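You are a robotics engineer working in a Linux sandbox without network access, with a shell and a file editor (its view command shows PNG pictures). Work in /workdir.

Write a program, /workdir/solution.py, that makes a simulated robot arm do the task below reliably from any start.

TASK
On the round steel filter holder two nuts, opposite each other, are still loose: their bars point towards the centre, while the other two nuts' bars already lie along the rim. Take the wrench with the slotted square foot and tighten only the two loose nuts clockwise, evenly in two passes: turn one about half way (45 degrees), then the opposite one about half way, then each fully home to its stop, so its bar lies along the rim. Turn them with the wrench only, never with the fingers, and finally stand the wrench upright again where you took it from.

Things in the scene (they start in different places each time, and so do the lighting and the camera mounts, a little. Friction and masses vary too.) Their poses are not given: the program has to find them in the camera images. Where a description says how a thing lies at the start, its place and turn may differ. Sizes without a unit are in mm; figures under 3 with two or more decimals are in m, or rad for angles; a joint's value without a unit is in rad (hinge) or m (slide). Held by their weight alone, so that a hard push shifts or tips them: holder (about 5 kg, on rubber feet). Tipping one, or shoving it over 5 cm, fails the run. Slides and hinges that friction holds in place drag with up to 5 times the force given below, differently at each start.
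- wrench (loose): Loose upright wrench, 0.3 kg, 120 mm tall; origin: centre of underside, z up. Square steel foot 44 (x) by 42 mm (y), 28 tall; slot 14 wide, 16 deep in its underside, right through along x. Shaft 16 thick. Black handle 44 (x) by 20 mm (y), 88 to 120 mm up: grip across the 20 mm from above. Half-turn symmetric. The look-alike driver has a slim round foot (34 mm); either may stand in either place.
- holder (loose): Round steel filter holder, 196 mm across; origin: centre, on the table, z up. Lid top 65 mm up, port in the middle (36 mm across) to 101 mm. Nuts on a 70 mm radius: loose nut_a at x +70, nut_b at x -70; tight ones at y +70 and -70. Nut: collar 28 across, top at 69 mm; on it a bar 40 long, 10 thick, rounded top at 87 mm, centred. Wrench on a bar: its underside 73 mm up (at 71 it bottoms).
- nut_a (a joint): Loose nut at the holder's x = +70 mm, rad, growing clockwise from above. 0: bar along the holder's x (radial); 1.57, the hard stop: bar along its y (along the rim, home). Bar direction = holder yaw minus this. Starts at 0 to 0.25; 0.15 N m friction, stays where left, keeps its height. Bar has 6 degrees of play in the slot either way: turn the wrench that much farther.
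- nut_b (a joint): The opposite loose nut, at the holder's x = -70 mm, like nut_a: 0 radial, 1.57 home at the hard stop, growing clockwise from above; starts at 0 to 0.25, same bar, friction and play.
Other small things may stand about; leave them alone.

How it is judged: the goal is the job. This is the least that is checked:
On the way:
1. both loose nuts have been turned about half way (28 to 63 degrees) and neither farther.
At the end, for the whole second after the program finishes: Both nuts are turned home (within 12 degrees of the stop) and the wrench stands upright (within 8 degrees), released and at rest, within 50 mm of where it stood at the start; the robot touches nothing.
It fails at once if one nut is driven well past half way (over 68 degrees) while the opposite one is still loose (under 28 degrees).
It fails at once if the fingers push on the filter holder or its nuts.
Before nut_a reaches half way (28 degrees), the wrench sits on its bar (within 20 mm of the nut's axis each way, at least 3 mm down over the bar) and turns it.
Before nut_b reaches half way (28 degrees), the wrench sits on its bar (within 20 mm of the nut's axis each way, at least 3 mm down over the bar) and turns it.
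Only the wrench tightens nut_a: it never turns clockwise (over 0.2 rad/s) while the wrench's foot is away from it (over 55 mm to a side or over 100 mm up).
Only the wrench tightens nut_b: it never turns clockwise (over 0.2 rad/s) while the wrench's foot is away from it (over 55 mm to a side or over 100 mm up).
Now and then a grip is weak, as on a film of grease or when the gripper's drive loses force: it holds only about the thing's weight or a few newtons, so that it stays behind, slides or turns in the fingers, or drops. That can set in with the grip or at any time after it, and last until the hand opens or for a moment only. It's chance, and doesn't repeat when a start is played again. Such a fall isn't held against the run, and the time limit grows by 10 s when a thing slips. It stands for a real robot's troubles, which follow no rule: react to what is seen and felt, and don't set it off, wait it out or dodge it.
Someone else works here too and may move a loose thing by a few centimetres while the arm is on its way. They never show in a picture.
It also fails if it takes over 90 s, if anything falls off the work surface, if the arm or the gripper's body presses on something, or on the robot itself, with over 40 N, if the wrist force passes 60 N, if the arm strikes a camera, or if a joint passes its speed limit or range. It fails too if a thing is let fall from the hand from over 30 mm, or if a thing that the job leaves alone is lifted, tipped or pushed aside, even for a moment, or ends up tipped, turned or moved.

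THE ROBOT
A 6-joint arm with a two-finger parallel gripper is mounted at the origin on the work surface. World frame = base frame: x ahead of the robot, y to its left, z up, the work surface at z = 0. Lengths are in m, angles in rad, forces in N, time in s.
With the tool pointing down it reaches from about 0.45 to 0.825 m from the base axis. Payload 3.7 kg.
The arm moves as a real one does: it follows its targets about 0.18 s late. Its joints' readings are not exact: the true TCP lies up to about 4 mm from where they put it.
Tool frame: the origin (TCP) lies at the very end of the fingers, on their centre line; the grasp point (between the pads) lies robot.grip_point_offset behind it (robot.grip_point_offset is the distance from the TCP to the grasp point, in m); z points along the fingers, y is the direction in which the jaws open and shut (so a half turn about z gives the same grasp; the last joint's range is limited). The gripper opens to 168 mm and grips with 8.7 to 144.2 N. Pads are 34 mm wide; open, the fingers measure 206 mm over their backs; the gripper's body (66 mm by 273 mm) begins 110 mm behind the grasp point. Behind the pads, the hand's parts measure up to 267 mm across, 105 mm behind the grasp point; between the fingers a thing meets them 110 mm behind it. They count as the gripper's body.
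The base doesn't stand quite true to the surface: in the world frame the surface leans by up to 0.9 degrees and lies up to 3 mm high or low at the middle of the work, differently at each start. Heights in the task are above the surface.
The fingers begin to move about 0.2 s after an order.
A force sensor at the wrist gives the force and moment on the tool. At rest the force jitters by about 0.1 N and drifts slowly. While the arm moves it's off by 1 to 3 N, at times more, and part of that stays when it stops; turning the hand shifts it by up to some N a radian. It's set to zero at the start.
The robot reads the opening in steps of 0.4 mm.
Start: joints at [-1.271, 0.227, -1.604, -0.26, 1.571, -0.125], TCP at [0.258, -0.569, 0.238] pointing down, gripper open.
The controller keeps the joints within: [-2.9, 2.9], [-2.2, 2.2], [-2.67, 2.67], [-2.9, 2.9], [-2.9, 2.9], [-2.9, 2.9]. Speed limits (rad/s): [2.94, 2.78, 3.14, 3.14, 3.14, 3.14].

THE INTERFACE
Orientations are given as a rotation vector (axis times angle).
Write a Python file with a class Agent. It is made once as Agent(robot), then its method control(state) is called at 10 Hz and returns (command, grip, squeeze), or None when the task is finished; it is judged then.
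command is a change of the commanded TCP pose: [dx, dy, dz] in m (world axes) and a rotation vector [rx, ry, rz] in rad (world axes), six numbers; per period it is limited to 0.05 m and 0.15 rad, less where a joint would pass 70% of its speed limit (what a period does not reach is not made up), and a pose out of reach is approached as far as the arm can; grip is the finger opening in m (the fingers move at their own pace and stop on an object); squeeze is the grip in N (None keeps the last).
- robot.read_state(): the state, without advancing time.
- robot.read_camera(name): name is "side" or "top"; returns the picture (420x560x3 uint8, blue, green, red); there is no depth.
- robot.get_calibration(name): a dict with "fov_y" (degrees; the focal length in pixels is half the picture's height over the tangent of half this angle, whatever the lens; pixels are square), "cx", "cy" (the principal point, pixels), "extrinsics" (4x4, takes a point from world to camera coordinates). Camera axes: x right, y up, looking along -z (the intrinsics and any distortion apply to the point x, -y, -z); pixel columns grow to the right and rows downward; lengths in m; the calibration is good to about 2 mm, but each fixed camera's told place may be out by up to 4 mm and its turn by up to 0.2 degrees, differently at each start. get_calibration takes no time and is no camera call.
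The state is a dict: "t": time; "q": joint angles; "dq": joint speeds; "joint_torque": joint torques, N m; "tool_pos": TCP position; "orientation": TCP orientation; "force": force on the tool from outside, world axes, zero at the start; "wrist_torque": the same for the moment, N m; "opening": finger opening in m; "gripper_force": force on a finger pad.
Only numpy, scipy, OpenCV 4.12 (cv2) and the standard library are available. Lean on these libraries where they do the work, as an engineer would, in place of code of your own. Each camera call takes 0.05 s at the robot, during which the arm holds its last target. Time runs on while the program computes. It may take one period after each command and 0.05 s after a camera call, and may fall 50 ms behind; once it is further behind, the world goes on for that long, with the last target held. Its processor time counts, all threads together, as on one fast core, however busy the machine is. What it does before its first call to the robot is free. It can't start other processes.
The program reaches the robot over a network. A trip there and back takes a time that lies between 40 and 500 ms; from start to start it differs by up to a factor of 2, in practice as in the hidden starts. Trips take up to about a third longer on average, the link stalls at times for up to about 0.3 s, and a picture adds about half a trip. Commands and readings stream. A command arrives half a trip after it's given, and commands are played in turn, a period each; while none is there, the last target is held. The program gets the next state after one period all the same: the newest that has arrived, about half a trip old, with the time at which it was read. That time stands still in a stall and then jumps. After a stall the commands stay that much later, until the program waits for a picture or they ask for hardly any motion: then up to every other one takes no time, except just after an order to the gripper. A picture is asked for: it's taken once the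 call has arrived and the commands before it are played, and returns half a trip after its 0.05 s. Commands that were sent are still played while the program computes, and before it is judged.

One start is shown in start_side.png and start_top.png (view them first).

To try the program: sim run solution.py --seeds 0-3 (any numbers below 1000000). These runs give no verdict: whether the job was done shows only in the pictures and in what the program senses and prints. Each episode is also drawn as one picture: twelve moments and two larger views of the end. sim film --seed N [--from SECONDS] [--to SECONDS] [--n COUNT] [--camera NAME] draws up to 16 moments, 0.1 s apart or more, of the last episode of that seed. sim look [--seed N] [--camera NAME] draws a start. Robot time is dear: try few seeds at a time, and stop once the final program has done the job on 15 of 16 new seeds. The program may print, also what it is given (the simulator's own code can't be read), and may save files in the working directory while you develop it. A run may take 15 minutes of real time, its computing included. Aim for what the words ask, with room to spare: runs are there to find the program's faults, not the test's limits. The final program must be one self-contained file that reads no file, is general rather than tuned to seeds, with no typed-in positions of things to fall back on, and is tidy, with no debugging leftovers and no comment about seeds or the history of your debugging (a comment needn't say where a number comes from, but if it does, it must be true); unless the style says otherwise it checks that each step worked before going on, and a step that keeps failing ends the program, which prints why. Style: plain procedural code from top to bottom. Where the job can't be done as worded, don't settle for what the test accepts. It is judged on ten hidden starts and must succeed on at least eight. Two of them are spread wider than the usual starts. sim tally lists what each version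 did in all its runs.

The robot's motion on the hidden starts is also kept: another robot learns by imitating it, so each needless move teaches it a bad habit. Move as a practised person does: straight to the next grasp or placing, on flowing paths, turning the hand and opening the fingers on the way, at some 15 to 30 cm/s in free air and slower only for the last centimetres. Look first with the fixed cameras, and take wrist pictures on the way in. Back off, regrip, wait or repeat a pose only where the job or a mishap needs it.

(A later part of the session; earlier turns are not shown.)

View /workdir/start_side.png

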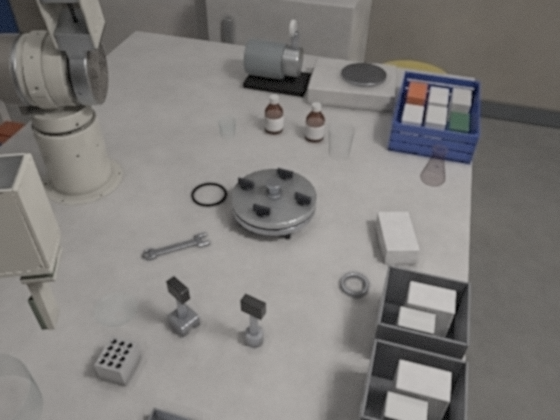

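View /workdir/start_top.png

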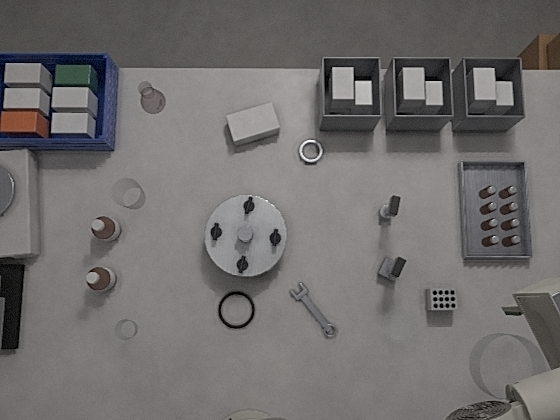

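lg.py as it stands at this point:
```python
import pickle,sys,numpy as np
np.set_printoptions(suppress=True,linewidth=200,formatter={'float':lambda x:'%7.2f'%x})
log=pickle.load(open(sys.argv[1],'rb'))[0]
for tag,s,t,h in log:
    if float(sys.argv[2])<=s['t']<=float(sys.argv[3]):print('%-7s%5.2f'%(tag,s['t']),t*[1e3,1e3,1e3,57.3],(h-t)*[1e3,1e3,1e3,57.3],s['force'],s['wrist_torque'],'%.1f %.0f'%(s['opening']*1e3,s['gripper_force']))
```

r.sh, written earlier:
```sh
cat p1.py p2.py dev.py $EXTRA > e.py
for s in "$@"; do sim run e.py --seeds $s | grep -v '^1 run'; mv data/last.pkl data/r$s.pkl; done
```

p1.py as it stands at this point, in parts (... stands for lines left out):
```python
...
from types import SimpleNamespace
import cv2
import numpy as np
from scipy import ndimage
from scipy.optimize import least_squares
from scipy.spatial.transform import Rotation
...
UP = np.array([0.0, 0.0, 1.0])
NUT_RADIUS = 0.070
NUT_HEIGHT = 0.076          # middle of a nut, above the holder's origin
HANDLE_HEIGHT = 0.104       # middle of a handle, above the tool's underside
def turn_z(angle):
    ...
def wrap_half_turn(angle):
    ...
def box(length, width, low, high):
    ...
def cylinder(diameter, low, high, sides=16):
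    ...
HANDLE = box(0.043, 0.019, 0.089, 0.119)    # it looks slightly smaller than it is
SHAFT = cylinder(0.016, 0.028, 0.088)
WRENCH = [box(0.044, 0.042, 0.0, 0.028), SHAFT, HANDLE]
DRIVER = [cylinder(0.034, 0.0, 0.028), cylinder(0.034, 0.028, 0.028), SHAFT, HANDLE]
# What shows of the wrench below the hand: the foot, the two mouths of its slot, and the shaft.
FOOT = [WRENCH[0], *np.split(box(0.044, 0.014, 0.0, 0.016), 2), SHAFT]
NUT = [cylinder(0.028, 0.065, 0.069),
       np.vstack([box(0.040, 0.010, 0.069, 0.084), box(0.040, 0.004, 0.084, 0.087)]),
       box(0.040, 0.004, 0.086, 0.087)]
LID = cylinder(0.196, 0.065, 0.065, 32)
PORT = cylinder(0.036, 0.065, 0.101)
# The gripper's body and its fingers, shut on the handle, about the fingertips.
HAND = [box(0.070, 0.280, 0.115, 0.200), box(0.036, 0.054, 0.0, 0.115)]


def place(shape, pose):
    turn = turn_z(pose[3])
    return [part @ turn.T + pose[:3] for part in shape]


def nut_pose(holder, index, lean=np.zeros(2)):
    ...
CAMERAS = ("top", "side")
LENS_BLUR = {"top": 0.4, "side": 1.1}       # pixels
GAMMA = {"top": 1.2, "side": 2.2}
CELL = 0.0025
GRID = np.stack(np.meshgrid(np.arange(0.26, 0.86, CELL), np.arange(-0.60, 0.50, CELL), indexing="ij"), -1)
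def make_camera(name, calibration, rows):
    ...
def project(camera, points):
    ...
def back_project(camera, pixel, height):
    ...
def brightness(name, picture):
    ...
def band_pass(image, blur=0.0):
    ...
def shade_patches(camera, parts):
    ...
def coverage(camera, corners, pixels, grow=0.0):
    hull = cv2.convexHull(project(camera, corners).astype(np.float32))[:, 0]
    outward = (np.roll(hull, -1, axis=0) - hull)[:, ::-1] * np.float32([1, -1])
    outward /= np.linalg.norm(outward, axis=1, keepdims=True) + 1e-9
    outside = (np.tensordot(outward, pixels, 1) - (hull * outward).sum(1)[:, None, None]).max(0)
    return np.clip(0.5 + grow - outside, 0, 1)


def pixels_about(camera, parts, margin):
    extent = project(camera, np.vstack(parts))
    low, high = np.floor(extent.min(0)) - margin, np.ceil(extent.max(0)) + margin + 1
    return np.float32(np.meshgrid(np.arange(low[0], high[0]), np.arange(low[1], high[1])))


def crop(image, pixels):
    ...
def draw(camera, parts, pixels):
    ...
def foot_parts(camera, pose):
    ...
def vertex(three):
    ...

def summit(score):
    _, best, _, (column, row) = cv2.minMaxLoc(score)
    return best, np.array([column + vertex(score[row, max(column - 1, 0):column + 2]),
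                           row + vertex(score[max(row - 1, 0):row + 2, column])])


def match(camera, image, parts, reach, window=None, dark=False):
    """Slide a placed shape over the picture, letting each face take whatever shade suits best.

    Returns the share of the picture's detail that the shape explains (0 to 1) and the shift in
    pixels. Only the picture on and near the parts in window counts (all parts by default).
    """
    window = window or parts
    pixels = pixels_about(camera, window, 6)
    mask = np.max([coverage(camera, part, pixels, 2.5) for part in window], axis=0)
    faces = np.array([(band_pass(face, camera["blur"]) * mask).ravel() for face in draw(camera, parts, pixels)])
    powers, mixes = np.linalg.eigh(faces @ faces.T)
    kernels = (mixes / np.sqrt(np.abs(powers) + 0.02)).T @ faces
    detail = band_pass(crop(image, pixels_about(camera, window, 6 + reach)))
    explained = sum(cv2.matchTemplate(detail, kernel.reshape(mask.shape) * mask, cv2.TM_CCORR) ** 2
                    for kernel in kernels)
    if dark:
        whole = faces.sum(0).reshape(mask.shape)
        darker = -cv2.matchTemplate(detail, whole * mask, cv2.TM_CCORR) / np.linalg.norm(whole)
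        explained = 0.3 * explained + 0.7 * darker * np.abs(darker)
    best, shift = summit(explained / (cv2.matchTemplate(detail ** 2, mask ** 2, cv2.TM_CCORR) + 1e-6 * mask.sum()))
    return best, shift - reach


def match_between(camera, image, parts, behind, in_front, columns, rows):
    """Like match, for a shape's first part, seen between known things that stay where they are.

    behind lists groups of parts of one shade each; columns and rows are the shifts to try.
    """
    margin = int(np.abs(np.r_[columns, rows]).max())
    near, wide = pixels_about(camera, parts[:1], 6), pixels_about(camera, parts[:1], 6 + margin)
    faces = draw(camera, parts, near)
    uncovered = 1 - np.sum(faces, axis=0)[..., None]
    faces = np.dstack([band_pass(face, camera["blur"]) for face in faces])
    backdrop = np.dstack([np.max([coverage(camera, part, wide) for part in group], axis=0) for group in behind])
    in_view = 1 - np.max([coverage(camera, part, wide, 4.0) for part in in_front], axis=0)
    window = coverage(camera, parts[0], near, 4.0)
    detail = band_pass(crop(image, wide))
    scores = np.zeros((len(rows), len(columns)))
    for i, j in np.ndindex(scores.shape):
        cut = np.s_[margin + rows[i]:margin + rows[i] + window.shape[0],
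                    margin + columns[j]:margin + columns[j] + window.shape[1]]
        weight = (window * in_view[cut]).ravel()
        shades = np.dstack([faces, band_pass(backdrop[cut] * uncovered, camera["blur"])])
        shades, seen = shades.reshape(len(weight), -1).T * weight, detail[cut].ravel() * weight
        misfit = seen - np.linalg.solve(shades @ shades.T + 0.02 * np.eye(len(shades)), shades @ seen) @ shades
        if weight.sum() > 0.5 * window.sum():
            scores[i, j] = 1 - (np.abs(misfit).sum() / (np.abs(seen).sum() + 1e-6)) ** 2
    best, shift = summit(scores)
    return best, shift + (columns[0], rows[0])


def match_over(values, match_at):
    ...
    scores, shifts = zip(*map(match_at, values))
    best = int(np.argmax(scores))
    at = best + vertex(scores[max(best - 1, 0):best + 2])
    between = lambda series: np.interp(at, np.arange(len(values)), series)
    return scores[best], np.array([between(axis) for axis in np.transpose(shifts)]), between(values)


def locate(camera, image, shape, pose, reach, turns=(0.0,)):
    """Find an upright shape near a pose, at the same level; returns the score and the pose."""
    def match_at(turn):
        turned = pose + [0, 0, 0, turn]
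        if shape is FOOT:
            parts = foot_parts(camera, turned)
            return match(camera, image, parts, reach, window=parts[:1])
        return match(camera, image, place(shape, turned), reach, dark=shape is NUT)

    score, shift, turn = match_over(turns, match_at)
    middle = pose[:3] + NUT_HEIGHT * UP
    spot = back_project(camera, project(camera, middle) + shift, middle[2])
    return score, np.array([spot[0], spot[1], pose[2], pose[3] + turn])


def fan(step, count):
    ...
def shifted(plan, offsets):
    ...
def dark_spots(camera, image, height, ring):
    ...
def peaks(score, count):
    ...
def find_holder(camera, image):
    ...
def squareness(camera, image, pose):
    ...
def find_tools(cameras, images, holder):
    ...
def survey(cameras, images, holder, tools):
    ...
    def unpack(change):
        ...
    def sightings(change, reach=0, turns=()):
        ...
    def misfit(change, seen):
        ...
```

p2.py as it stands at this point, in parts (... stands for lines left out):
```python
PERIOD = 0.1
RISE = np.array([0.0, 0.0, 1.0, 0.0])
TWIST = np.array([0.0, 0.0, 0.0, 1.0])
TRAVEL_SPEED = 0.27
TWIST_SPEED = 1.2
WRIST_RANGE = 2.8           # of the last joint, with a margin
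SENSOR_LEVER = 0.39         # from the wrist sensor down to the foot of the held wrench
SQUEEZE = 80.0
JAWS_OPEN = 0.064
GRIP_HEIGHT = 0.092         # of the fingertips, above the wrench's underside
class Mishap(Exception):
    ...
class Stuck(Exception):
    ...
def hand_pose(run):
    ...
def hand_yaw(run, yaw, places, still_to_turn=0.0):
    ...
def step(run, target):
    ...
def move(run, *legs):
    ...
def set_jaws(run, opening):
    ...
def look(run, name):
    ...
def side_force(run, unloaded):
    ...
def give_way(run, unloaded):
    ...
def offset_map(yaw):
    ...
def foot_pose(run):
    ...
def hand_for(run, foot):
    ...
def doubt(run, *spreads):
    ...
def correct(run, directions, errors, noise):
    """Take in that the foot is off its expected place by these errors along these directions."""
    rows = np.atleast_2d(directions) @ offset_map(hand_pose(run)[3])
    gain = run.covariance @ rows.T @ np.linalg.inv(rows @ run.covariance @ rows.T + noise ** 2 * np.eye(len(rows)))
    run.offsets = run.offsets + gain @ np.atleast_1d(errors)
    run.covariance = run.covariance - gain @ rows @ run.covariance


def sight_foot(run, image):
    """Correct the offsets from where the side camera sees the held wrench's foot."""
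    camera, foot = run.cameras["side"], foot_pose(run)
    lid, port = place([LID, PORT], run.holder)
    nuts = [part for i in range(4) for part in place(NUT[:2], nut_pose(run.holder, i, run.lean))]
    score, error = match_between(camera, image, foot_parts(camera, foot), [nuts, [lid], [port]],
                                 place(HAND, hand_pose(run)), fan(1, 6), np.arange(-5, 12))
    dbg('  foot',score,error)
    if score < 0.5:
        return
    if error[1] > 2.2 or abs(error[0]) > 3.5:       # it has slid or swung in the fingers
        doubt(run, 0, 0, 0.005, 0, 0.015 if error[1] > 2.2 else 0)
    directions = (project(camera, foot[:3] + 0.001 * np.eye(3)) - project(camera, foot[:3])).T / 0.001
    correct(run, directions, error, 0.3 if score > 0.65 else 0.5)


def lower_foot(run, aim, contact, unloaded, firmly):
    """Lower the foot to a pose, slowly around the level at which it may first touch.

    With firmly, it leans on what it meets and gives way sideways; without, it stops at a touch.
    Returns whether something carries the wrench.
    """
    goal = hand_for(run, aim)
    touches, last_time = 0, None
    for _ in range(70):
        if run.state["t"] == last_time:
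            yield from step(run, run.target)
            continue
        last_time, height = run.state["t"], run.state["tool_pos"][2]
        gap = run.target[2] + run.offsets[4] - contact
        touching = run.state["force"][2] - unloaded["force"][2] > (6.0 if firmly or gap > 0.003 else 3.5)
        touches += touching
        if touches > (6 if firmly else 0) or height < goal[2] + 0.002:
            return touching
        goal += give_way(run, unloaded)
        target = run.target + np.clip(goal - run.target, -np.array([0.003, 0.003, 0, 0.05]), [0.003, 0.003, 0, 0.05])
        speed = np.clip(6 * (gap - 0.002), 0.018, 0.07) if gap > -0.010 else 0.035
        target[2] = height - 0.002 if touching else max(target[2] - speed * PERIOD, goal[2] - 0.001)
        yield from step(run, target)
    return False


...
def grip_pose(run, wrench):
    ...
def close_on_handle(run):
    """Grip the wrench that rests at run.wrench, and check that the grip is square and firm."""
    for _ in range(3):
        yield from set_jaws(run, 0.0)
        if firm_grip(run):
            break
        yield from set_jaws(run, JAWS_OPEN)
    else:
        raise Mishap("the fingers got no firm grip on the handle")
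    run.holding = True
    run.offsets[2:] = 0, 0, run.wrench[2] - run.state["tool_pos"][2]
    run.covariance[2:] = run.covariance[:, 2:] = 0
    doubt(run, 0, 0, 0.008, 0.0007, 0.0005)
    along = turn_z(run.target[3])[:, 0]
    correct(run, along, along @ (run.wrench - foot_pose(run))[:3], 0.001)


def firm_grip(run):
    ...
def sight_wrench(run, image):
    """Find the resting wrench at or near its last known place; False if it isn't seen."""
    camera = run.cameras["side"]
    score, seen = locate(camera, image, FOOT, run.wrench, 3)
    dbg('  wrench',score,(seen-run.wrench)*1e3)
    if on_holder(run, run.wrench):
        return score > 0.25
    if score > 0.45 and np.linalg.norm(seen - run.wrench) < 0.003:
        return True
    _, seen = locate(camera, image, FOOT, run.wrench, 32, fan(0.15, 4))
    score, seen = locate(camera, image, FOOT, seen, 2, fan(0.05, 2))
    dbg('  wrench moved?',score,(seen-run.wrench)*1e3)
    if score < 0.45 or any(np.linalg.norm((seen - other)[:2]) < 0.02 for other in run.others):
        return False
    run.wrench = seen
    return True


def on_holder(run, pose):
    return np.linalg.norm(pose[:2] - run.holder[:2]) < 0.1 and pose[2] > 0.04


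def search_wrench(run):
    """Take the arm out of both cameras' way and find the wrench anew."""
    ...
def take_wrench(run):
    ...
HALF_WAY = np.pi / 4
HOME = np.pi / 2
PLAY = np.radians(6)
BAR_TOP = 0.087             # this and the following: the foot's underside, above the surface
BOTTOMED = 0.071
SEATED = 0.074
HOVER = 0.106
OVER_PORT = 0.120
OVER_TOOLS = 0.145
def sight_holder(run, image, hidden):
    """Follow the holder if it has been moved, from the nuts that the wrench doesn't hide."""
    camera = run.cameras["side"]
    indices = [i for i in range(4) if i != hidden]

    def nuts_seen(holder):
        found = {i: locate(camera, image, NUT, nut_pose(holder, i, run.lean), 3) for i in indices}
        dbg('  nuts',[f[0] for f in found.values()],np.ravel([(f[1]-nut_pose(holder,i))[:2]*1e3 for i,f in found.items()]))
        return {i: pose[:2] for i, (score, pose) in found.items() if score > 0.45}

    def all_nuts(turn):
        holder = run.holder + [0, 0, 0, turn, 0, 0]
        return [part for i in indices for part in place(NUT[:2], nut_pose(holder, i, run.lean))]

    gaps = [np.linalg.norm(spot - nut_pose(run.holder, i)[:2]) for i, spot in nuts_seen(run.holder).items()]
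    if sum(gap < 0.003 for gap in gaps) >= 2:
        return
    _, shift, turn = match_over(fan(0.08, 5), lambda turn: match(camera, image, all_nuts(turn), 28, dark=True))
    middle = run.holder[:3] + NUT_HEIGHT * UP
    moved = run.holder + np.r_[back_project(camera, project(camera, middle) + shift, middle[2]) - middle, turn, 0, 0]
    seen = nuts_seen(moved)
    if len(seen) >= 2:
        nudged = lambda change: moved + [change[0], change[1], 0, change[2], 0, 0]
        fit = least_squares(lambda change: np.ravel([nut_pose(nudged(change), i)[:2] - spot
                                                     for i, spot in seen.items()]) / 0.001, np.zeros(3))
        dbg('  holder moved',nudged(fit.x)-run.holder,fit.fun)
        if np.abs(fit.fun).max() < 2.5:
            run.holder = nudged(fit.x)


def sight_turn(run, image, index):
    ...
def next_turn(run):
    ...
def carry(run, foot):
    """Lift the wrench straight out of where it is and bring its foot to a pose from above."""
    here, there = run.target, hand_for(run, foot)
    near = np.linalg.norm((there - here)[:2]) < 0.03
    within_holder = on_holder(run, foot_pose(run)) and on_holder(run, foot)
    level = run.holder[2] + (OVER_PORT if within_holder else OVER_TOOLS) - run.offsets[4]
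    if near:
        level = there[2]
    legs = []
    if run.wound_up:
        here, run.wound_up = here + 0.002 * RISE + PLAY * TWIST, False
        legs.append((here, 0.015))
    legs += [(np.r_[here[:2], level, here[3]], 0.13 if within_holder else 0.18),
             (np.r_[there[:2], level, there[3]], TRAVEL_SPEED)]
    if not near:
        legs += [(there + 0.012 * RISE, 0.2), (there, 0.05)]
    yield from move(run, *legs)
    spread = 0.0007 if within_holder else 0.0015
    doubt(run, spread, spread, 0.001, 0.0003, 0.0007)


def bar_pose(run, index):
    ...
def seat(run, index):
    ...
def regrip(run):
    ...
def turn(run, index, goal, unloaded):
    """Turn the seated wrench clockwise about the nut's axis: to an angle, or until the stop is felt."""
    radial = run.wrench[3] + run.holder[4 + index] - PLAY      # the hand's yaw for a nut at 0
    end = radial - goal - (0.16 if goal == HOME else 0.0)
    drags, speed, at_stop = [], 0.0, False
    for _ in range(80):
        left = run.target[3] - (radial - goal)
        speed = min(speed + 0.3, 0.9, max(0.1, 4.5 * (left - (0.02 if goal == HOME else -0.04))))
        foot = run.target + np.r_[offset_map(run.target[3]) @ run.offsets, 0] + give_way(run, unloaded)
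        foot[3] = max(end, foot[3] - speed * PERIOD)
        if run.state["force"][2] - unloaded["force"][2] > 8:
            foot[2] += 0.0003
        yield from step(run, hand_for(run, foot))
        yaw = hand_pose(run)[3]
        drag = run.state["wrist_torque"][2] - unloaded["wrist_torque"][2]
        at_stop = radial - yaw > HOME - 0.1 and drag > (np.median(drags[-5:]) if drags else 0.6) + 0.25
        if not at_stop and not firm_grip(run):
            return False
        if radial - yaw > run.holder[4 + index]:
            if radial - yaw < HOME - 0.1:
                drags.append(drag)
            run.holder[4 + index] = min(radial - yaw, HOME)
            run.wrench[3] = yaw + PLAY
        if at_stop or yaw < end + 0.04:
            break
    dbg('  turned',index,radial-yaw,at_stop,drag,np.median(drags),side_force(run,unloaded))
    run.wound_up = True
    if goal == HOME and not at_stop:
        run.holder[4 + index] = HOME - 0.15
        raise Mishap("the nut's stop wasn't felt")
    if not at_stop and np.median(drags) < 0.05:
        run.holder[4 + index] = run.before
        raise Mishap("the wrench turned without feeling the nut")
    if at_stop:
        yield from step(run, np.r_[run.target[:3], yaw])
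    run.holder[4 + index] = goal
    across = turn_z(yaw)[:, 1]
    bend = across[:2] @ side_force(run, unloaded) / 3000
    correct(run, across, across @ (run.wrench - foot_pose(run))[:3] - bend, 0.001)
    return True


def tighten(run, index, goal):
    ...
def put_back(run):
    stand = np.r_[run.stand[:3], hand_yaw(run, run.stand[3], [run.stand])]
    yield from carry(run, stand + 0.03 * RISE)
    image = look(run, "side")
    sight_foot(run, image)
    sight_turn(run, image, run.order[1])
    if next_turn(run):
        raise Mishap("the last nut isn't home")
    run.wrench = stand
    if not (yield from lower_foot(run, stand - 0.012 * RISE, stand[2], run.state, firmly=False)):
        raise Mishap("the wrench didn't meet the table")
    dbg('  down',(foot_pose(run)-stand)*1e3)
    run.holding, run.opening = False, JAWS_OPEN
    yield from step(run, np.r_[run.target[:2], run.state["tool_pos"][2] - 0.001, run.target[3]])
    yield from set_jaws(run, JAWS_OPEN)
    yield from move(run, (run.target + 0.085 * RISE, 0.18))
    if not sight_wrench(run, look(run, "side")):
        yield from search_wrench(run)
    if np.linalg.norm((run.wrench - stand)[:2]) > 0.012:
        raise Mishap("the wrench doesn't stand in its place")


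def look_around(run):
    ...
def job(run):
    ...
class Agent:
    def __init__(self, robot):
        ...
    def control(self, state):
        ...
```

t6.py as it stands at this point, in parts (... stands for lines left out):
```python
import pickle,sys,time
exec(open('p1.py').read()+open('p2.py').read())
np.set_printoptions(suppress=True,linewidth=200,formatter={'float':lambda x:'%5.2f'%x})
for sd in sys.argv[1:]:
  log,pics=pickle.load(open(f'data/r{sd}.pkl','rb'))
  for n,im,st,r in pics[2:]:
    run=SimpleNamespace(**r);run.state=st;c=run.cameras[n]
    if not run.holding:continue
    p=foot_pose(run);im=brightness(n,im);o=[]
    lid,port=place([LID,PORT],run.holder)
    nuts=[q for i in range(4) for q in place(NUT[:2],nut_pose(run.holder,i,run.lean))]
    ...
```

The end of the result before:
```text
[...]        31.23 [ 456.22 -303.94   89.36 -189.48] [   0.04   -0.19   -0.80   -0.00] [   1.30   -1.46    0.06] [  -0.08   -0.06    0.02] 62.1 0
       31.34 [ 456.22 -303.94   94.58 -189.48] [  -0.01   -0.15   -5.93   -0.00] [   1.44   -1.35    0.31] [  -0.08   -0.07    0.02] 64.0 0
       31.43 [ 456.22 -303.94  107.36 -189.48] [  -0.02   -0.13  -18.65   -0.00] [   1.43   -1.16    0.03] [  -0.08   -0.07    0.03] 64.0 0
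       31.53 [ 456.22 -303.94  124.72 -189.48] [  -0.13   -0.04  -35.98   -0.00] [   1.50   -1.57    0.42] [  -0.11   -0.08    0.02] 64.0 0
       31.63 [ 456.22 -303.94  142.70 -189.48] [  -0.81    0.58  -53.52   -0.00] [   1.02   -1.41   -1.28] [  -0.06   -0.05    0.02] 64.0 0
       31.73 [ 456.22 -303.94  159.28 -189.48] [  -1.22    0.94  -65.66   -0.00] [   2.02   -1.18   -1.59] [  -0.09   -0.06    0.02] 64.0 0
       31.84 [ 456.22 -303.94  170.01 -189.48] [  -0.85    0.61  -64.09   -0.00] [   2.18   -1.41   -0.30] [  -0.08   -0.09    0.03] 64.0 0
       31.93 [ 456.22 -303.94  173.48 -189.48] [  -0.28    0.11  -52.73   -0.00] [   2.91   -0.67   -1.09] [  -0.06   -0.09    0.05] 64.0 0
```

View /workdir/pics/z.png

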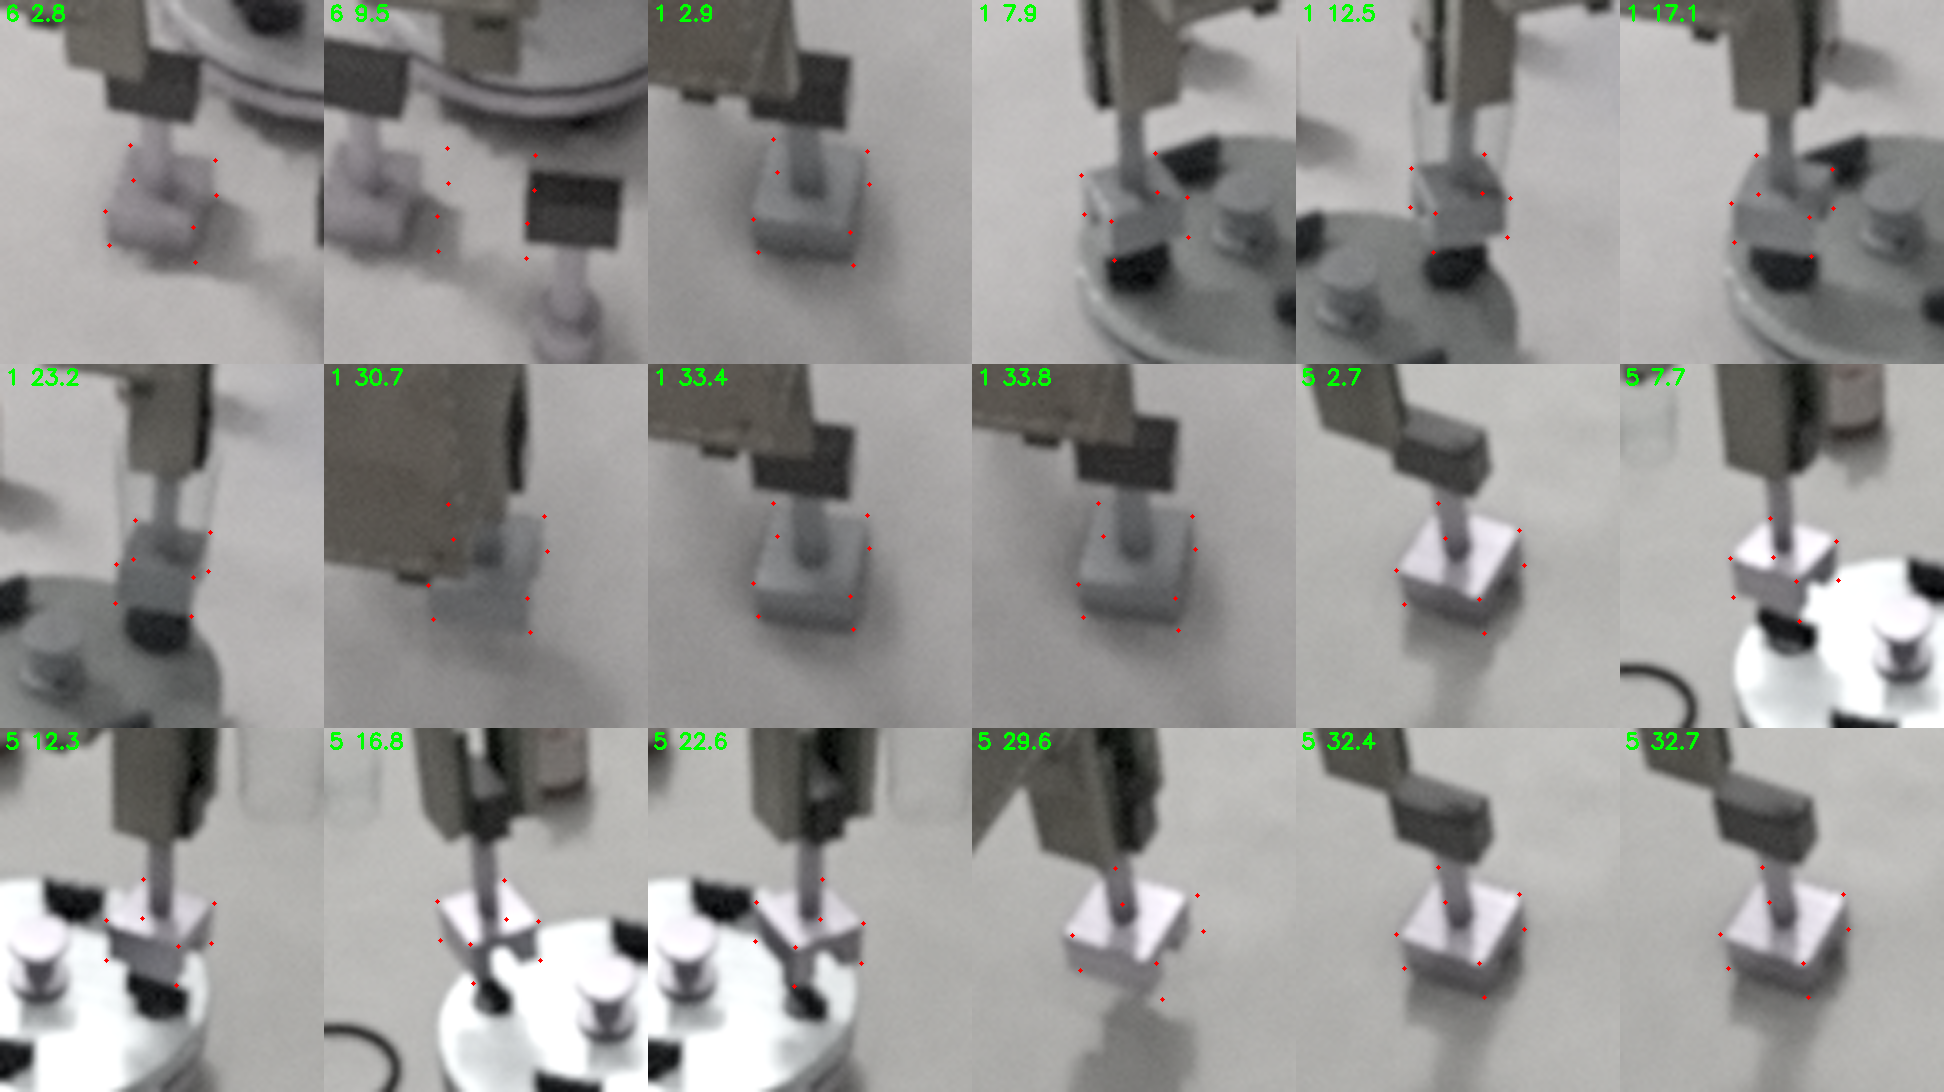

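```bash
cd /workdir; python3 - <<'E'
s=open('p1.py').read()
s=s.replace('''# The gripper's body and its fingers, shut on the handle, about the fingertips.
HAND = [box(0.070, 0.280, 0.115, 0.200), box(0.036, 0.054, 0.0, 0.115)]
''','''

def gripper(opening):
    """The gripper's body and its two fingers, about the fingertips."""
    finger, aside = box(0.036, 0.018, 0.0, 0.115), [0, opening / 2 + 0.009, 0]
    return [box(0.070, 0.280, 0.115, 0.220), finger - aside, finger + aside]
''')
s=s.replace("def match(camera, image, parts, reach, window=None, dark=False):","def match(camera, image, parts, reach, in_front=(), dark=False):")
s=s.replace('''pixels. Only the picture on and near the parts in window counts (all parts by default).
    """
    window = window or parts
    pixels = pixels_about(camera, window, 6)
    mask = np.max([coverage(camera, part, pixels, 2.5) for part in window], axis=0)''','''pixels. What the parts in_front hide is left out. With dark, the shape must be darker than its ground.
    """
    pixels, wide = pixels_about(camera, parts, 6), pixels_about(camera, parts, 6 + reach)
    mask = silhouette(camera, parts, pixels, 2.5)''')
s=s.replace("band_pass(crop(image, pixels_about(camera, window, 6 + reach)))","band_pass(crop(image, wide)) * (1 - silhouette(camera, in_front, wide, 4.0))")
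s=s.replace('''def pixels_about''','''def silhouette(camera, parts, pixels, grow=0.0):
    return np.max([0 * pixels[0]] + [coverage(camera, part, pixels, grow) for part in parts], axis=0)


def pixels_about''')
s=s.replace("def match_between(camera, image, parts, behind,","def match_between(camera, image, parts, judged, behind,").replace("for a shape's first part, seen","for the judged parts of a shape, seen").replace("pixels_about(camera, parts[:1], 6), pixels_about(camera, parts[:1], 6 + margin)","pixels_about(camera, judged, 6), pixels_about(camera, judged, 6 + margin)")
s=s.replace("np.max([coverage(camera, part, wide) for part in group], axis=0)","silhouette(camera, group, wide)").replace("np.max([coverage(camera, part, wide, 4.0) for part in in_front], axis=0)","silhouette(camera, in_front, wide, 4.0)").replace("coverage(camera, parts[0], near, 4.0)","silhouette(camera, judged, near, 4.0)")
a=s.index("def locate");b=s.index("def fan")
s=s[:a]+'''def shift_pose(camera, pose, shift, turn):
    """A pose moved on its level by what is this shift in the picture, and turned."""
    middle = pose[:3] + NUT_HEIGHT * UP
    return pose + np.r_[back_project(camera, project(camera, middle) + shift, middle[2]) - middle, turn]


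def locate(camera, image, shape, pose, reach, turns=(0.0,), in_front=()):
    """Find an upright shape near a pose, at the same level; returns the score and the pose."""
    score, shift, turn = match_over(turns, lambda turn: match(
        camera, image, place(shape, pose + [0, 0, 0, turn]), reach, in_front, dark=shape is NUT))
    return score, shift_pose(camera, pose, shift, turn)


'''+s[b:]
open('p1.py','w').write(s)

s=open('p2.py').read()
a=s.index("    lid, port = place(");b=s.index("    dbg('  foot'")
s=s[:a]+'''    parts = foot_parts(camera, foot)
    score, error = match_between(camera, image, parts, parts[:1], holder_parts(run), gripper_parts(run),
                                 fan(1, 6), np.arange(-5, 12))
'''+s[b:]
s=s.replace('''def sight_foot''','''def holder_parts(run):
    lid, port = place([LID, PORT], run.holder)
    return [[lid], [port], [part for i in range(4) for part in place(NUT[:2], nut_pose(run.holder, i, run.lean))]]


def gripper_parts(run):
    return place(gripper(run.state["opening"]), hand_pose(run))


def sight_foot''')
a=s.index('    camera = run.cameras["side"]\n    score, seen = locate(camera, image, FOOT, run.wrench, 3)');b=s.index("def on_holder")
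s=s[:a]+'''    camera, behind, in_front = run.cameras["side"], holder_parts(run), gripper_parts(run)

    def match_at(pose):
        parts = foot_parts(camera, pose) + place([HANDLE], pose)
        return match_between(camera, image, parts, parts, behind, in_front, fan(1, 2), fan(1, 2))

    score, shift = match_at(run.wrench)
    dbg('  wrench',score,shift)
    if score > 0.45 and np.abs(shift).max() < 1.5:
        return True
    _, rough = locate(camera, image, WRENCH, run.wrench, 32, fan(0.2, 3), in_front)
    score, shift, turn = match_over(fan(0.1, 2), lambda turn: match_at(rough + turn * TWIST))
    seen = shift_pose(camera, rough, shift, turn)
    dbg('  wrench moved?',score,(seen-run.wrench)*1e3)
    if score < 0.5 or squareness(camera, image, seen) < 0:
        return False
    run.wrench = seen
    return True


'''+s[b:]
s=s.replace("speed = np.clip(6 * (gap - 0.002), 0.018, 0.07) if gap > -0.010 else 0.035","speed = 0.035 if firmly and gap < -0.010 else np.clip(4 * (gap - 0.002), 0.016 if firmly else 0.011, 0.07)")
s=s.replace('run.state["tool_pos"][2] - 0.001, run.target[3]])','run.state["tool_pos"][2] + 0.0005, run.target[3]])')
s=s.replace("8e-5","6e-5").replace("(0.02 if goal == HOME else -0.04)","(0.0 if goal == HOME else -0.04)")
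open('p2.py','w').write(s)
E
cat > t7.py <<'E'
import pickle,sys,time
exec(open('p1.py').read()+open('p2.py').read())
np.set_printoptions(suppress=True,linewidth=200,formatter={'float':lambda x:'%5.2f'%x})
L=[]
def dbg(*a):L.append(a[1])
rng=np.random.default_rng(0)
for sd in sys.argv[1:]:
  log,pics=pickle.load(open(f'data/r{sd}.pkl','rb'))
  n,im,st,r=pics[2];run=SimpleNamespace(**r);run.state=st;w=run.wrench.copy();im=brightness(n,im)
  for k in range(4):
    run.wrench=w+(k>0)*rng.uniform(-1,1,4)*[.035,.035,0,.4]+(k==3)*np.array([.11,0,0,0]);L.clear();t=time.process_time();ok=sight_wrench(run,im);print(sd,ok,np.array(L),(run.wrench-w)*[1e3,1e3,0,57] if ok else '','%.2f'%(time.process_time()-t),end=' | ')
  print()
E
OMP_NUM_THREADS=1 python3 t7.py 0 1 2 3 4 5 6 7
```

```text
0 True [ 0.87] [ 0.00  0.00  0.00  0.00] 0.02 | 0 True [ 0.11  0.84] [ 0.23  0.06  0.00 -1.06] 0.13 | 0 True [ 0.05  0.87] [ 0.14  0.07  0.00 -0.64] 0.12 | 0 False [ 0.03  0.29]  0.13 | 
1 True [ 0.72] [ 0.00  0.00  0.00  0.00] 0.01 | 1 True [ 0.03  0.73] [-0.53 -0.74 -0.00  2.27] 0.11 | 1 True [ 0.26  0.75] [-0.53 -0.43  0.00  0.94] 0.11 | 1 False [ 0.02  0.03]  0.10 | 
2 True [ 0.74] [ 0.00  0.00  0.00  0.00] 0.01 | 2 True [ 0.16  0.72] [ 0.14  0.07 -0.00 -1.65] 0.11 | 2 True [ 0.17  0.73] [-0.01  0.15 -0.00 -1.49] 0.10 | 2 False [ 0.03  0.24]  0.10 | 
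3 True [ 0.62] [ 0.00  0.00  0.00  0.00] 0.02 | 3 True [-0.01  0.75] [ 0.71 -0.60  0.00 -0.04] 0.15 | 3 True [ 0.00  0.64] [ 1.10 -1.27  0.00  1.87] 0.13 | 3 False [-0.01  0.29]  0.17 | 
4 True [ 0.84] [ 0.00  0.00  0.00  0.00] 0.02 | 4 True [ 0.05  0.83] [-0.33 -0.01  0.00  0.92] 0.12 | 4 True [ 0.07  0.84] [-0.22 -0.03  0.00  0.37] 0.12 | 4 False [ 0.11  0.04]  0.12 | 
5 True [ 0.80] [ 0.00  0.00  0.00  0.00] 0.02 | 5 True [ 0.17  0.80] [ 0.11 -0.21  0.00 -1.10] 0.13 | 5 True [ 0.09  0.80] [ 0.04 -0.17  0.00 -1.12] 0.11 | 5 False [ 0.01  0.34]  0.10 | 
6 True [ 0.63] [ 0.00  0.00  0.00  0.00] 0.01 | 6 True [ 0.06  0.62] [-0.18  0.24  0.00 -0.66] 0.09 | 6 True [ 0.06  0.63] [-0.20  0.23  0.00 -0.61] 0.09 | 6 False [ 0.05  0.63]  0.09 | 
7 True [ 0.79] [ 0.00  0.00  0.00  0.00] 0.01 | 7 True [ 0.03  0.81] [ 0.70  1.04 -0.00  1.11] 0.14 | 7 True [ 0.10  0.54] [-0.15  4.15 -0.00 12.66] 0.15 | 7 False [ 0.04  0.23]  0.15 |
```

```bash
cd /workdir; python3 - <<'E'
s=open('p2.py').read()
s=s.replace('''    _, rough = locate(camera, image, WRENCH, run.wrench, 32, fan(0.2, 3), in_front)
    score, shift, turn = match_over(fan(0.1, 2), lambda turn: match_at(rough + turn * TWIST))
    seen = shift_pose(camera, rough, shift, turn)
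''','''    _, seen = locate(camera, image, WRENCH, run.wrench, 32, fan(0.2, 3), in_front)
    for turns in (fan(0.15, 2), fan(0.07, 1)):
        score, shift, turn = match_over(turns, lambda turn: match_at(seen + turn * TWIST))
        seen = shift_pose(camera, seen, shift, turn)
''')
open('p2.py','w').write(s)
E
bash r.sh 6 8 9 10 11 12 13 14 > o.txt; grep -v -e nuts -e drawn -e printed -e 'turn of' -e 'final side' -e turned o.txt
```

```text
seed 6: ran (34.7 s, 0.86 s of it while the program computed)
  peaks (forces smoothed over 0.04 s; joint_speed as a share of its limit): {'wrist_N': 18.06, 'joint_speed': 0.36}
    0.3 scene [ 0.555 -0.113  0.    -0.209  0.245  0.204] [ 0.513 -0.269  0.     0.068]
    2.9   wrench 0.63 [ 0.023 -0.103]
    7.1   foot 0.714 [ 0.35 -1.49]
    8.8   seated 74.72 [0.009 0.058] [  0.59   3.43  -1.6    0.14 -92.51]
    11.8   foot 0.741 [-0.218 -0.145]
    13.6   seated 74.88 [-0.007 -0.038] [  3.18   2.68  -4.82   0.17 -92.64]
    16.7   foot 0.562 [0.095 0.12 ]
    18.5   seated 73.79 [-0.048  0.025] [  3.3    2.61  -4.8    0.21 -92.71]
    23.1   foot 0.604 [-0.164 -0.036]
    24.7   seated 74.7 [-0.032  0.017] [  3.71   1.79  -5.47   0.32 -92.44]
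    30.0   foot 0.675 [-0.257  0.155]
    31.2   down [ 0.582 -0.75   0.84  -0.002]
    32.9   wrench 0.596 [0.65 1.03]
    33.0 final top [0.6  1.59 0.6  1.58]
seed 8: ran (36.11 s, 0.71 s of it while the program computed)
  peaks (forces smoothed over 0.04 s; joint_speed as a share of its limit): {'wrist_N': 16.76, 'joint_speed': 0.36}
    0.2 scene [0.55  0.162 0.    0.295 0.039 0.191] [ 0.49  -0.302  0.003 -0.352]
    2.7   wrench 0.746 [-0.133 -0.082]
    8.0   foot 0.683 [-1.1   0.63]
    9.6   seated 74.85 [0.011 0.01 ] [ -0.71  -2.65  -1.41  -0.08 -92.69]
    12.8   foot 0.58 [-0.295  0.139]
    14.4   seated 74.68 [-0.046  0.   ] [  1.21  -2.17  -3.73   0.04 -92.95]
    17.8   foot 0.542 [ 0.208 -0.047]
    19.4   seated 74.88 [-0.047  0.025] [  1.56  -2.13  -3.81   0.1  -92.89]
    23.7   foot 0.496 [-0.089 -0.122]
    25.3   seated 74.7 [-0.041 -0.024] [  2.66  -2.7   -4.81   0.22 -92.69]
    31.4   foot 0.352 [0.089 0.536]
    32.7   down [ 0.782 -0.912 -0.131 -0.016]
    34.3   wrench 0.697 [-0.41  1.29]
    34.4 final top [0.82 1.59 0.78 1.59]
seed 9: ran (34.26 s, 0.7 s of it while the program computed)
  peaks (forces smoothed over 0.04 s; joint_speed as a share of its limit): {'wrist_N': 21.88, 'joint_speed': 0.35}
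    0.2 scene [ 0.623  0.019 -0.001  0.182  0.204  0.268] [ 0.482 -0.235  0.001  0.334]
    2.8   wrench 0.818 [-0.065 -0.042]
    7.3   foot 0.804 [-0.315 -0.953]
    9.0   seated 74.7 [-0.055  0.022] [ -0.45   2.35  -0.97   0.09 -92.47]
    11.9   foot 0.796 [ 0.038 -0.296]
    13.5   seated 75.73 [0.032 0.051] [  1.57   3.11  -3.09   0.18 -92.51]
    16.6   foot 0.817 [ 0.138 -0.45 ]
    18.1   seated 74.96 [ 0.016 -0.026] [  2.36   3.3   -3.96   0.19 -92.02]
    22.5   foot 0.821 [0.086 0.019]
    24.1   seated 74.86 [0.018 0.03 ] [  3.57   2.42  -5.08   0.34 -91.76]
    29.6   foot 0.758 [-0.795  0.726]
    30.8   down [ 0.96 -0.83  1.31  0.02]
    32.5   wrench 0.764 [0.531 0.274]
    32.6 final top [0.76 1.61 0.77 1.57]
seed 10: ran (34.64 s, 0.7 s of it while the program computed)
  peaks (forces smoothed over 0.04 s; joint_speed as a share of its limit): {'wrist_N': 15.82, 'joint_speed': 0.48}
    0.2 scene [ 0.521 -0.026  0.001 -0.496  0.198  0.192] [ 0.576 -0.275 -0.     0.171]
    2.9   wrench 0.777 [-0.005 -0.048]
    7.5   foot 0.542 [-0.14 -1.43]
    9.0   seated 74.71 [-0.039  0.037] [ -0.05   2.59  -1.5    0.   -92.54]
    12.2   foot 0.815 [-0.057 -0.29 ]
    13.9   seated 75.26 [ 0.075 -0.018] [  1.06   2.39  -3.04   0.03 -92.42]
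    17.0   foot 0.615 [-0.379 -0.105]
    18.6   seated 74.68 [-0.028  0.024] [  0.96   2.34  -3.24  -0.02 -92.39]
    22.8   foot 0.806 [ 0.043 -0.168]
    24.4   seated 74.68 [-0.032  0.035] [  1.21   1.88  -3.75   0.06 -92.07]
    29.9   foot 0.72 [-0.573  0.262]
    31.1   down [ 0.7  -0.6   1.07  0.01]
    32.8   wrench 0.781 [0.176 0.029]
    33.0 final top [0.27 1.6  0.3  1.61]
seed 11: ran (34.5 s, 0.88 s of it while the program computed)
  peaks (forces smoothed over 0.04 s; joint_speed as a share of its limit): {'wrist_N': 18.14, 'joint_speed': 0.51}
    0.2 scene [ 0.492  0.021 -0.001 -0.248  0.046  0.036] [ 0.404 -0.286 -0.001 -0.587]
    2.5   wrench 0.613 [-0.019 -0.041]
    7.2   foot 0.661 [-0.54 -1.02]
    8.9   seated 74.82 [0.58 1.81] [ -1.19   1.73  -1.02   0.15 -92.08]
    12.1   foot 0.621 [0.025 0.173]
    13.9   seated 74.05 [-0.007 -0.001] [  0.87   1.11  -3.02   0.22 -92.21]
    17.2   foot 0.684 [-0.267  0.431]
    18.8   seated 74.79 [ 0.019 -0.03 ] [  0.57   0.76  -2.59   0.27 -92.57]
    23.0   foot 0.608 [-0.015 -0.018]
    24.6   seated 74.69 [-0.005 -0.001] [  1.37  -0.78  -3.58   0.49 -92.03]
    29.9   foot 0.329 [-0.026  0.517]
    31.1   down [ 0.473 -0.694  0.563 -0.062]
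    32.7   wrench 0.587 [-0.31  1.33]
    32.8 final top [0.82 1.59 0.78 1.57]
seed 12: ran (36.02 s, 0.88 s of it while the program computed)
  peaks (forces smoothed over 0.04 s; joint_speed as a share of its limit): {'wrist_N': 16.04, 'joint_speed': 0.39}
    0.2 scene [ 0.607  0.203 -0.    -0.066  0.075  0.115] [ 0.644 -0.252  0.002 -0.343]
    3.1   wrench 0.687 [0.095 0.052]
    8.3   foot 0.728 [ 0.81 -1.89]
    10.0   seated 75.12 [0.97 5.63] [  0.54   6.04   0.26   0.33 -92.06]
    13.2   foot 0.701 [-0.093 -0.354]
    14.8   seated 74.99 [1.21 5.09] [ -2.84   6.41   3.27   0.23 -91.54]
    17.9   foot 0.751 [-0.112  0.   ]
    19.5   seated 74.88 [-0.066 -0.059] [ -2.96   6.51   3.22   0.19 -91.61]
    23.6   foot 0.788 [-0.151 -0.065]
    25.2   seated 74.88 [0.067 0.081] [ -1.64   4.65   1.21   0.41 -91.15]
    31.1   foot 0.392 [1.25 1.2 ]
    32.4   down [ 0.63 -0.76  1.61 -0.03]
    34.0   wrench 0.658 [0.92 2.  ]
    34.0   wrench moved? 0.675 [ 2.27 -3.52  0.   -2.78]
    34.3 final top [0.88 1.57 0.9  1.57]
seed 13: ran (36.15 s, 1.12 s of it while the program computed)
  peaks (forces smoothed over 0.04 s; joint_speed as a share of its limit): {'wrist_N': 15.87, 'joint_speed': 0.38}
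    0.2 scene [ 0.511  0.113  0.001 -0.018  0.112  0.197] [ 0.601 -0.256 -0.001 -0.541]
    3.1   wrench 0.851 [0.01  0.005]
    8.1   foot 0.818 [ 0.103 -0.68 ]
    9.8   seated 75.3 [-0.042  0.001] [ -0.35   1.86  -0.15   0.13 -92.72]
    13.0   foot 0.678 [-0.106 -0.119]
    14.8   seated 74.46 [-0.001 -0.028] [  2.85   1.92  -3.56   0.29 -92.81]
    17.9   foot 0.802 [ 0.01  -0.251]
    19.7   seated 74.26 [0.009 0.031] [  3.27   2.04  -4.15   0.27 -92.58]
    24.2   foot 0.76 [-0.119 -0.025]
    25.8   seated 75.24 [-0.093  0.046] [  3.21   1.93  -4.32   0.26 -92.55]
    31.3   foot 0.738 [0.033 0.837]
    32.7   down [ 0.756 -0.908  0.359  0.021]
    34.3   wrench 0.824 [0.324 0.843]
    34.5 final top [0.83 1.57 0.8  1.57]
seed 14: ran (36.93 s, 1.17 s of it while the program computed)
  peaks (forces smoothed over 0.04 s; joint_speed as a share of its limit): {'wrist_N': 25.22, 'joint_speed': 0.48}
    0.2 scene [ 0.517 -0.071 -0.001  0.539  0.178  0.11 ] [ 0.481 -0.265 -0.     0.554]
    2.9   wrench 0.737 [0.062 0.056]
    8.9   foot 0.59 [ 0.705 -0.028]
    10.7   seated 75.04 [-0.032  0.024] [  0.73   0.19   0.6   -0.01 -93.03]
    13.9   foot 0.846 [-0.054 -0.132]
    15.5   seated 75.28 [0.017 0.031] [  0.55  -0.21   0.72  -0.08 -92.78]
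    18.7   foot 0.56 [ 0.141 -0.183]
    20.6   seated 73.93 [0.081 0.051] [  0.83   0.18   0.53   0.04 -92.83]
    24.9   foot 0.862 [-0.139 -0.097]
    26.4   seated 75.88 [ 0.042 -0.027] [  0.43   0.35   0.59  -0.08 -92.81]
    31.9   foot 0.323 [-0.79 -1.03]
    33.4   down [ 0.719 -0.893  0.135 -0.022]
    35.1   wrench 0.723 [0.231 0.818]
    35.2 final top [0.82 1.58 0.7  1.58]
```

```bash
cd /workdir; python3 lg.py data/r14.pkl 4.3 6.4 | awk '{print $1,$(NF-1),$NF}' | tr '\n' ';'; echo
sed -i 's/doubt(run, spread, spread, 0.001, 0.0003, 0.0007)/doubt(run, spread, spread, 0.001, 0.0003, spread)/; s/doubt(run, 0, 0, 0.008, 0.0007, 0.0005)/doubt(run, 0, 0, 0.008, 0.0007, 0.0007)/' p2.py
cat > inj.py <<'E'
_B=Agent
class Agent(_B):
    done=False;t0=None
    def control(s,st):
        kind,t0,arg=FAULT
        on=st['t']>=t0 and not s.done
        if on and kind=='drop':
            if st['t']<t0+arg+.25: st=dict(st,opening=.0198,gripper_force=80.)
        c=super().control(st)
        if on and c is not None:
            if kind=='weak':
                if c[1]>.03: s.done=True
                else: c=(c[0],c[1],1.)
            if kind=='drop' and st['t']<t0+arg and c[1]==0: c=(c[0],.0215,c[2])
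            if kind=='holder': s.run.holder=s.run.holder+arg;s.done=True
            if kind=='wrench': s.run.wrench=s.run.wrench+arg;s.done=True
        return c
if FAULT[0]=='wrench0':
    _la=look_around
    def look_around(run): _la(run);run.wrench=run.wrench+FAULT[2]
E
cat > f.sh <<'E'
(echo "FAULT=$2"; cat inj.py) > x.py; echo "=== $1 $2"; EXTRA=x.py bash r.sh $1 | grep -v -e nuts -e printed -e 'turn of' -e 'final side'
E
bash f.sh 9 "('weak',9.4,0)"; bash f.sh 10 "('drop',9.7,1.6)"; bash f.sh 13 "('drop',6.2,.6)"; bash f.sh 6 "('drop',11.0,.6)"; bash f.sh 8 "('holder',5,[.025,-.02,0,.15,0,0])"; bash f.sh 11 "('wrench0',0,[.02,-.03,0,.2])" | head -12
```

```text
4.37 46.0 0;4.47 30.3 0;4.56 19.8 80;4.66 19.8 80;4.76 19.8 80;4.87 19.8 80;4.96 19.8 80;5.07 19.8 80;5.17 19.8 80;5.26 19.8 80;5.36 19.8 80;5.45 19.8 80;5.56 19.8 80;5.67 19.8 80;5.77 19.8 80;5.87 19.8 80;5.96 19.8 80;6.07 19.8 80;6.17 19.8 80;6.26 19.8 80;6.36 19.8 80;
=== 9 ('weak',9.4,0)
seed 9: ran (36.55 s, 0.79 s of it while the program computed)
  peaks (forces smoothed over 0.04 s; joint_speed as a share of its limit): {'wrist_N': 20.06, 'joint_speed': 0.35}
    0.2 scene [ 0.623  0.019 -0.001  0.182  0.204  0.268] [ 0.482 -0.235  0.001  0.334]
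    2.8   wrench 0.82 [-0.057 -0.042]
    7.4   foot 0.805 [-0.304 -0.984]
    9.1   seated 74.97 [-0.    -0.003] [ -0.44   2.07  -0.88   0.07 -92.08]
    9.5 REGRIP in turn
    12.4   turned 1. 0.762 0. 0.615 0.64 [-6.34 -3.45]
    14.2   foot 0.802 [-0.161  0.116]
    15.8   seated 74.68 [-0.029  0.235] [  2.31   3.18  -2.97   0.26 -92.66]
    17.0   turned 0. 0.766 0. 0.625 0.643 [-1.13 -0.63]
    18.9   foot 0.841 [0.158 0.07 ]
    20.5   seated 74.66 [-0.028  0.014] [  2.35   3.12  -2.72   0.3  -92.68]
    22.6   turned 1. 1.6 1. 0.904 0.624 [1.56 0.59]
    24.8   foot 0.808 [ 0.181 -0.046]
    26.6   seated 74.04 [-0.02  -0.026] [  3.56   2.48  -3.71   0.41 -92.42]
    28.6   turned 0. 1.61 1. 0.903 0.642 [1.01 2.74]
    31.9   foot 0.779 [-0.818  0.885]
    33.1   down [ 0.85  -0.741  0.997  0.022]
    34.8   wrench 0.776 [0.634 0.25 ]
    34.9 final top [0.76 1.62 0.75 1.58]
seed 9 drawn, picture: /workdir/pics/film_47_9.png
=== 10 ('drop',9.7,1.6)
seed 10: ran (39.72 s, 0.71 s of it while the program computed)
  peaks (forces smoothed over 0.04 s; joint_speed as a share of its limit): {'wrist_N': 14.55, 'joint_speed': 0.48}
    0.2 scene [ 0.521 -0.026  0.001 -0.496  0.198  0.192] [ 0.576 -0.275 -0.     0.171]
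    2.8   wrench 0.777 [-0.025 -0.026]
    7.3   foot 0.55 [-0.11 -1.38]
    8.9   seated 74.62 [-0.005  0.041] [ -0.03   2.22  -1.31   0.   -92.12]
    10.2   turned 0. 0.768 0. 0.37 0.754 [ 0.275 -0.11 ]
    12.2   foot 0.611 [ 3.04 -2.11]
    Trying again at 12.4 s: the wrench slipped out of the fingers.
    13.9   wrench 0.7 [-0.587  0.173]
    17.4   foot 0.797 [-1.62 -0.5 ]
    19.0   seated 74.73 [-0.082 -0.006] [  0.38   4.82  -2.96  -0.32 -92.3 ]
    20.2   turned 1. 0.764 0. 0.707 0.75 [-2.38  0.21]
    22.1   foot 0.592 [-0.438  0.111]
    23.6   seated 74.8 [-0.385 -0.124] [  1.2    3.83  -4.23  -0.16 -92.38]
    25.8   turned 0. 1.61 1. 1.06 0.767 [-1.37  2.2 ]
    28.2   foot 0.795 [-0.069 -0.16 ]
    29.9   seated 74.05 [-0.039 -0.012] [  1.89   2.1   -5.77   0.1  -91.94]
    32.2   turned 1. 1.63 1. 1.18 0.764 [0.376 0.587]
    35.3   foot 0.676 [-1.71 -0.44]
    36.4   down [ 0.7  -0.64  2.15 -0.01]
    37.9   wrench 0.768 [0.809 0.641]
    38.0 final top [0.28 1.61 0.29 1.63]
seed 10 drawn, picture: /workdir/pics/film_48_10.png
=== 13 ('drop',6.2,.6)
seed 13: stopped at 90.00 s: out of time (90.0 s, 4.73 s of it while the program computed)
  peaks (forces smoothed over 0.04 s; joint_speed as a share of its limit): {'wrist_N': 4.73, 'joint_speed': 0.36}
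    0.2 scene [ 0.511  0.113  0.001 -0.018  0.112  0.197] [ 0.601 -0.256 -0.001 -0.541]
    2.9   wrench 0.853 [0.007 0.012]
    Trying again at 7.5 s: the wrench slipped out of the fingers.
    9.5   wrench 0.021 [2. 2.]
    9.5   wrench moved? 0.499 [ -47.89   -4.28   -0.   -162.45]
    17.8   wrench 0.395 [-2.    0.93]
    17.8   wrench moved? 0.384 [  0.36 -32.98   0.   125.27]
    Trying again at 36.7 s: the fingers got no firm grip on the handle.
    37.9   wrench 0.376 [-2.    0.97]
    37.9   wrench moved? 0.421 [ -9.22  -7.57   0.   138.72]
    48.6   wrench 0.362 [-2.    0.93]
    48.6   wrench moved? 0.402 [ -6.51 -33.75   0.   178.85]
    Trying again at 67.1 s: the fingers got no firm grip on the handle.
    68.3   wrench 0.376 [-2.    0.96]
    68.3   wrench moved? 0.427 [-11.22  -7.88   0.    92.94]
    79.0   wrench 0.357 [-2.    0.92]
    79.0   wrench moved? 0.401 [ -8.37 -33.91   0.   145.4 ]
seed 13 drawn, picture: /workdir/pics/film_49_13.png
=== 6 ('drop',11.0,.6)
seed 6: ran (19.81 s, 1.88 s of it while the program computed)
  peaks (forces smoothed over 0.04 s; joint_speed as a share of its limit): {'wrist_N': 28.44, 'joint_speed': 0.36}
    0.3 scene [ 0.555 -0.113  0.    -0.209  0.245  0.204] [ 0.513 -0.269  0.     0.068]
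    2.9   wrench 0.629 [ 0.023 -0.103]
    7.1   foot 0.711 [ 0.35 -1.47]
    8.8   seated 74.86 [-0.007  0.077] [  0.59   2.97  -1.38   0.12 -91.98]
    10.0   turned 1. 0.768 0. 0.698 0.743 [-3.25 -0.97]
    11.8   foot 0.302 [-3.94  9.52]
    Trying again at 12.2 s: the wrench slipped out of the fingers.
    Trying again at 12.6 s: the hand ran into something.
    14.1   wrench 0.123 [ 0.64 -2.  ]
    14.1   wrench moved? 0.408 [ 17.37  11.87   0.   279.34]
    Stopped: the wrench no longer stands upright anywhere in view.
    18.1 final top [0.16 1.02 0.81 0.73]
seed 6 drawn, picture: /workdir/pics/film_50_6.png
=== 8 ('holder',5,[.025,-.02,0,.15,0,0])
seed 8: ran (36.53 s, 0.78 s of it while the program computed)
  peaks (forces smoothed over 0.04 s; joint_speed as a share of its limit): {'wrist_N': 15.9, 'joint_speed': 0.36}
    0.2 scene [0.55  0.162 0.    0.295 0.039 0.191] [ 0.49  -0.302  0.003 -0.352]
    2.7   wrench 0.746 [-0.133 -0.082]
    8.0   foot 0.454 [ 0.17 10.31]
    8.0   holder moved [-0.025  0.019  0.    -0.149  0.     0.   ] [ 0.292 -0.197 -0.533  0.897  0.241 -0.7  ]
    9.7   seated 74.83 [-0.29  4.2 ] [ -0.03   0.01  -0.22   0.   -92.6 ]
    10.9   turned 1. 0.766 0. 0.237 0.273 [-1.52  0.11]
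    12.9   foot 0.572 [-1.05  0.78]
    14.5   seated 74.73 [-0.042 -0.027] [  0.22  -2.2   -2.68  -0.01 -93.44]
    15.9   turned 0. 0.756 0. 0.718 0.755 [-2.51 -0.73]
    17.8   foot 0.512 [ 0.357 -0.271]
    19.4   seated 74.95 [-0.002 -0.013] [  1.23  -1.91  -3.27   0.13 -93.14]
    21.6   turned 1. 1.61 1. 0.764 0.284 [1.12 2.07]
    23.9   foot 0.471 [-0.212 -0.208]
    25.6   seated 74.71 [-0.042 -0.003] [  2.7   -2.77  -4.65   0.24 -92.81]
    27.8   turned 0. 1.61 1. 1.02 0.755 [0.58 4.77]
    31.7   foot 0.364 [-0.348  0.376]
    33.1   down [ 0.636 -0.795 -0.234 -0.024]
    34.7   wrench 0.695 [-0.45  1.27]
    34.9 final top [0.82 1.6  0.68 1.61]
seed 8 drawn, picture: /workdir/pics/film_51_8.png
=== 11 ('wrench0',0,[.02,-.03,0,.2])
seed 11: ran (34.94 s, 0.89 s of it while the program computed)
  peaks (forces smoothed over 0.04 s; joint_speed as a share of its limit): {'wrist_N': 24.16, 'joint_speed': 0.53}
    0.2 scene [ 0.492  0.021 -0.001 -0.248  0.046  0.036] [ 0.404 -0.286 -0.001 -0.587]
    2.3   wrench 0.051 [-2.  2.]
    2.3   wrench moved? 0.59 [ -20.31   30.06    0.   -180.12]
    7.3   foot 0.603 [-0.381 -0.631]
    9.0   seated 75. [-0.051 -0.027] [ -0.57   0.55  -0.73   0.05 -92.1 ]
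    10.3   turned 0. 0.748 0. 0.392 0.424 [-3.09 -0.48]
    12.2   foot 0.713 [-0.015 -0.308]
    13.9   seated 74.16 [0.47 1.3 ] [  1.5    0.72  -2.9    0.18 -91.98]
    15.3   turned 1. 0.754 0. 0.546 0.581 [-1.39  1.23]
```

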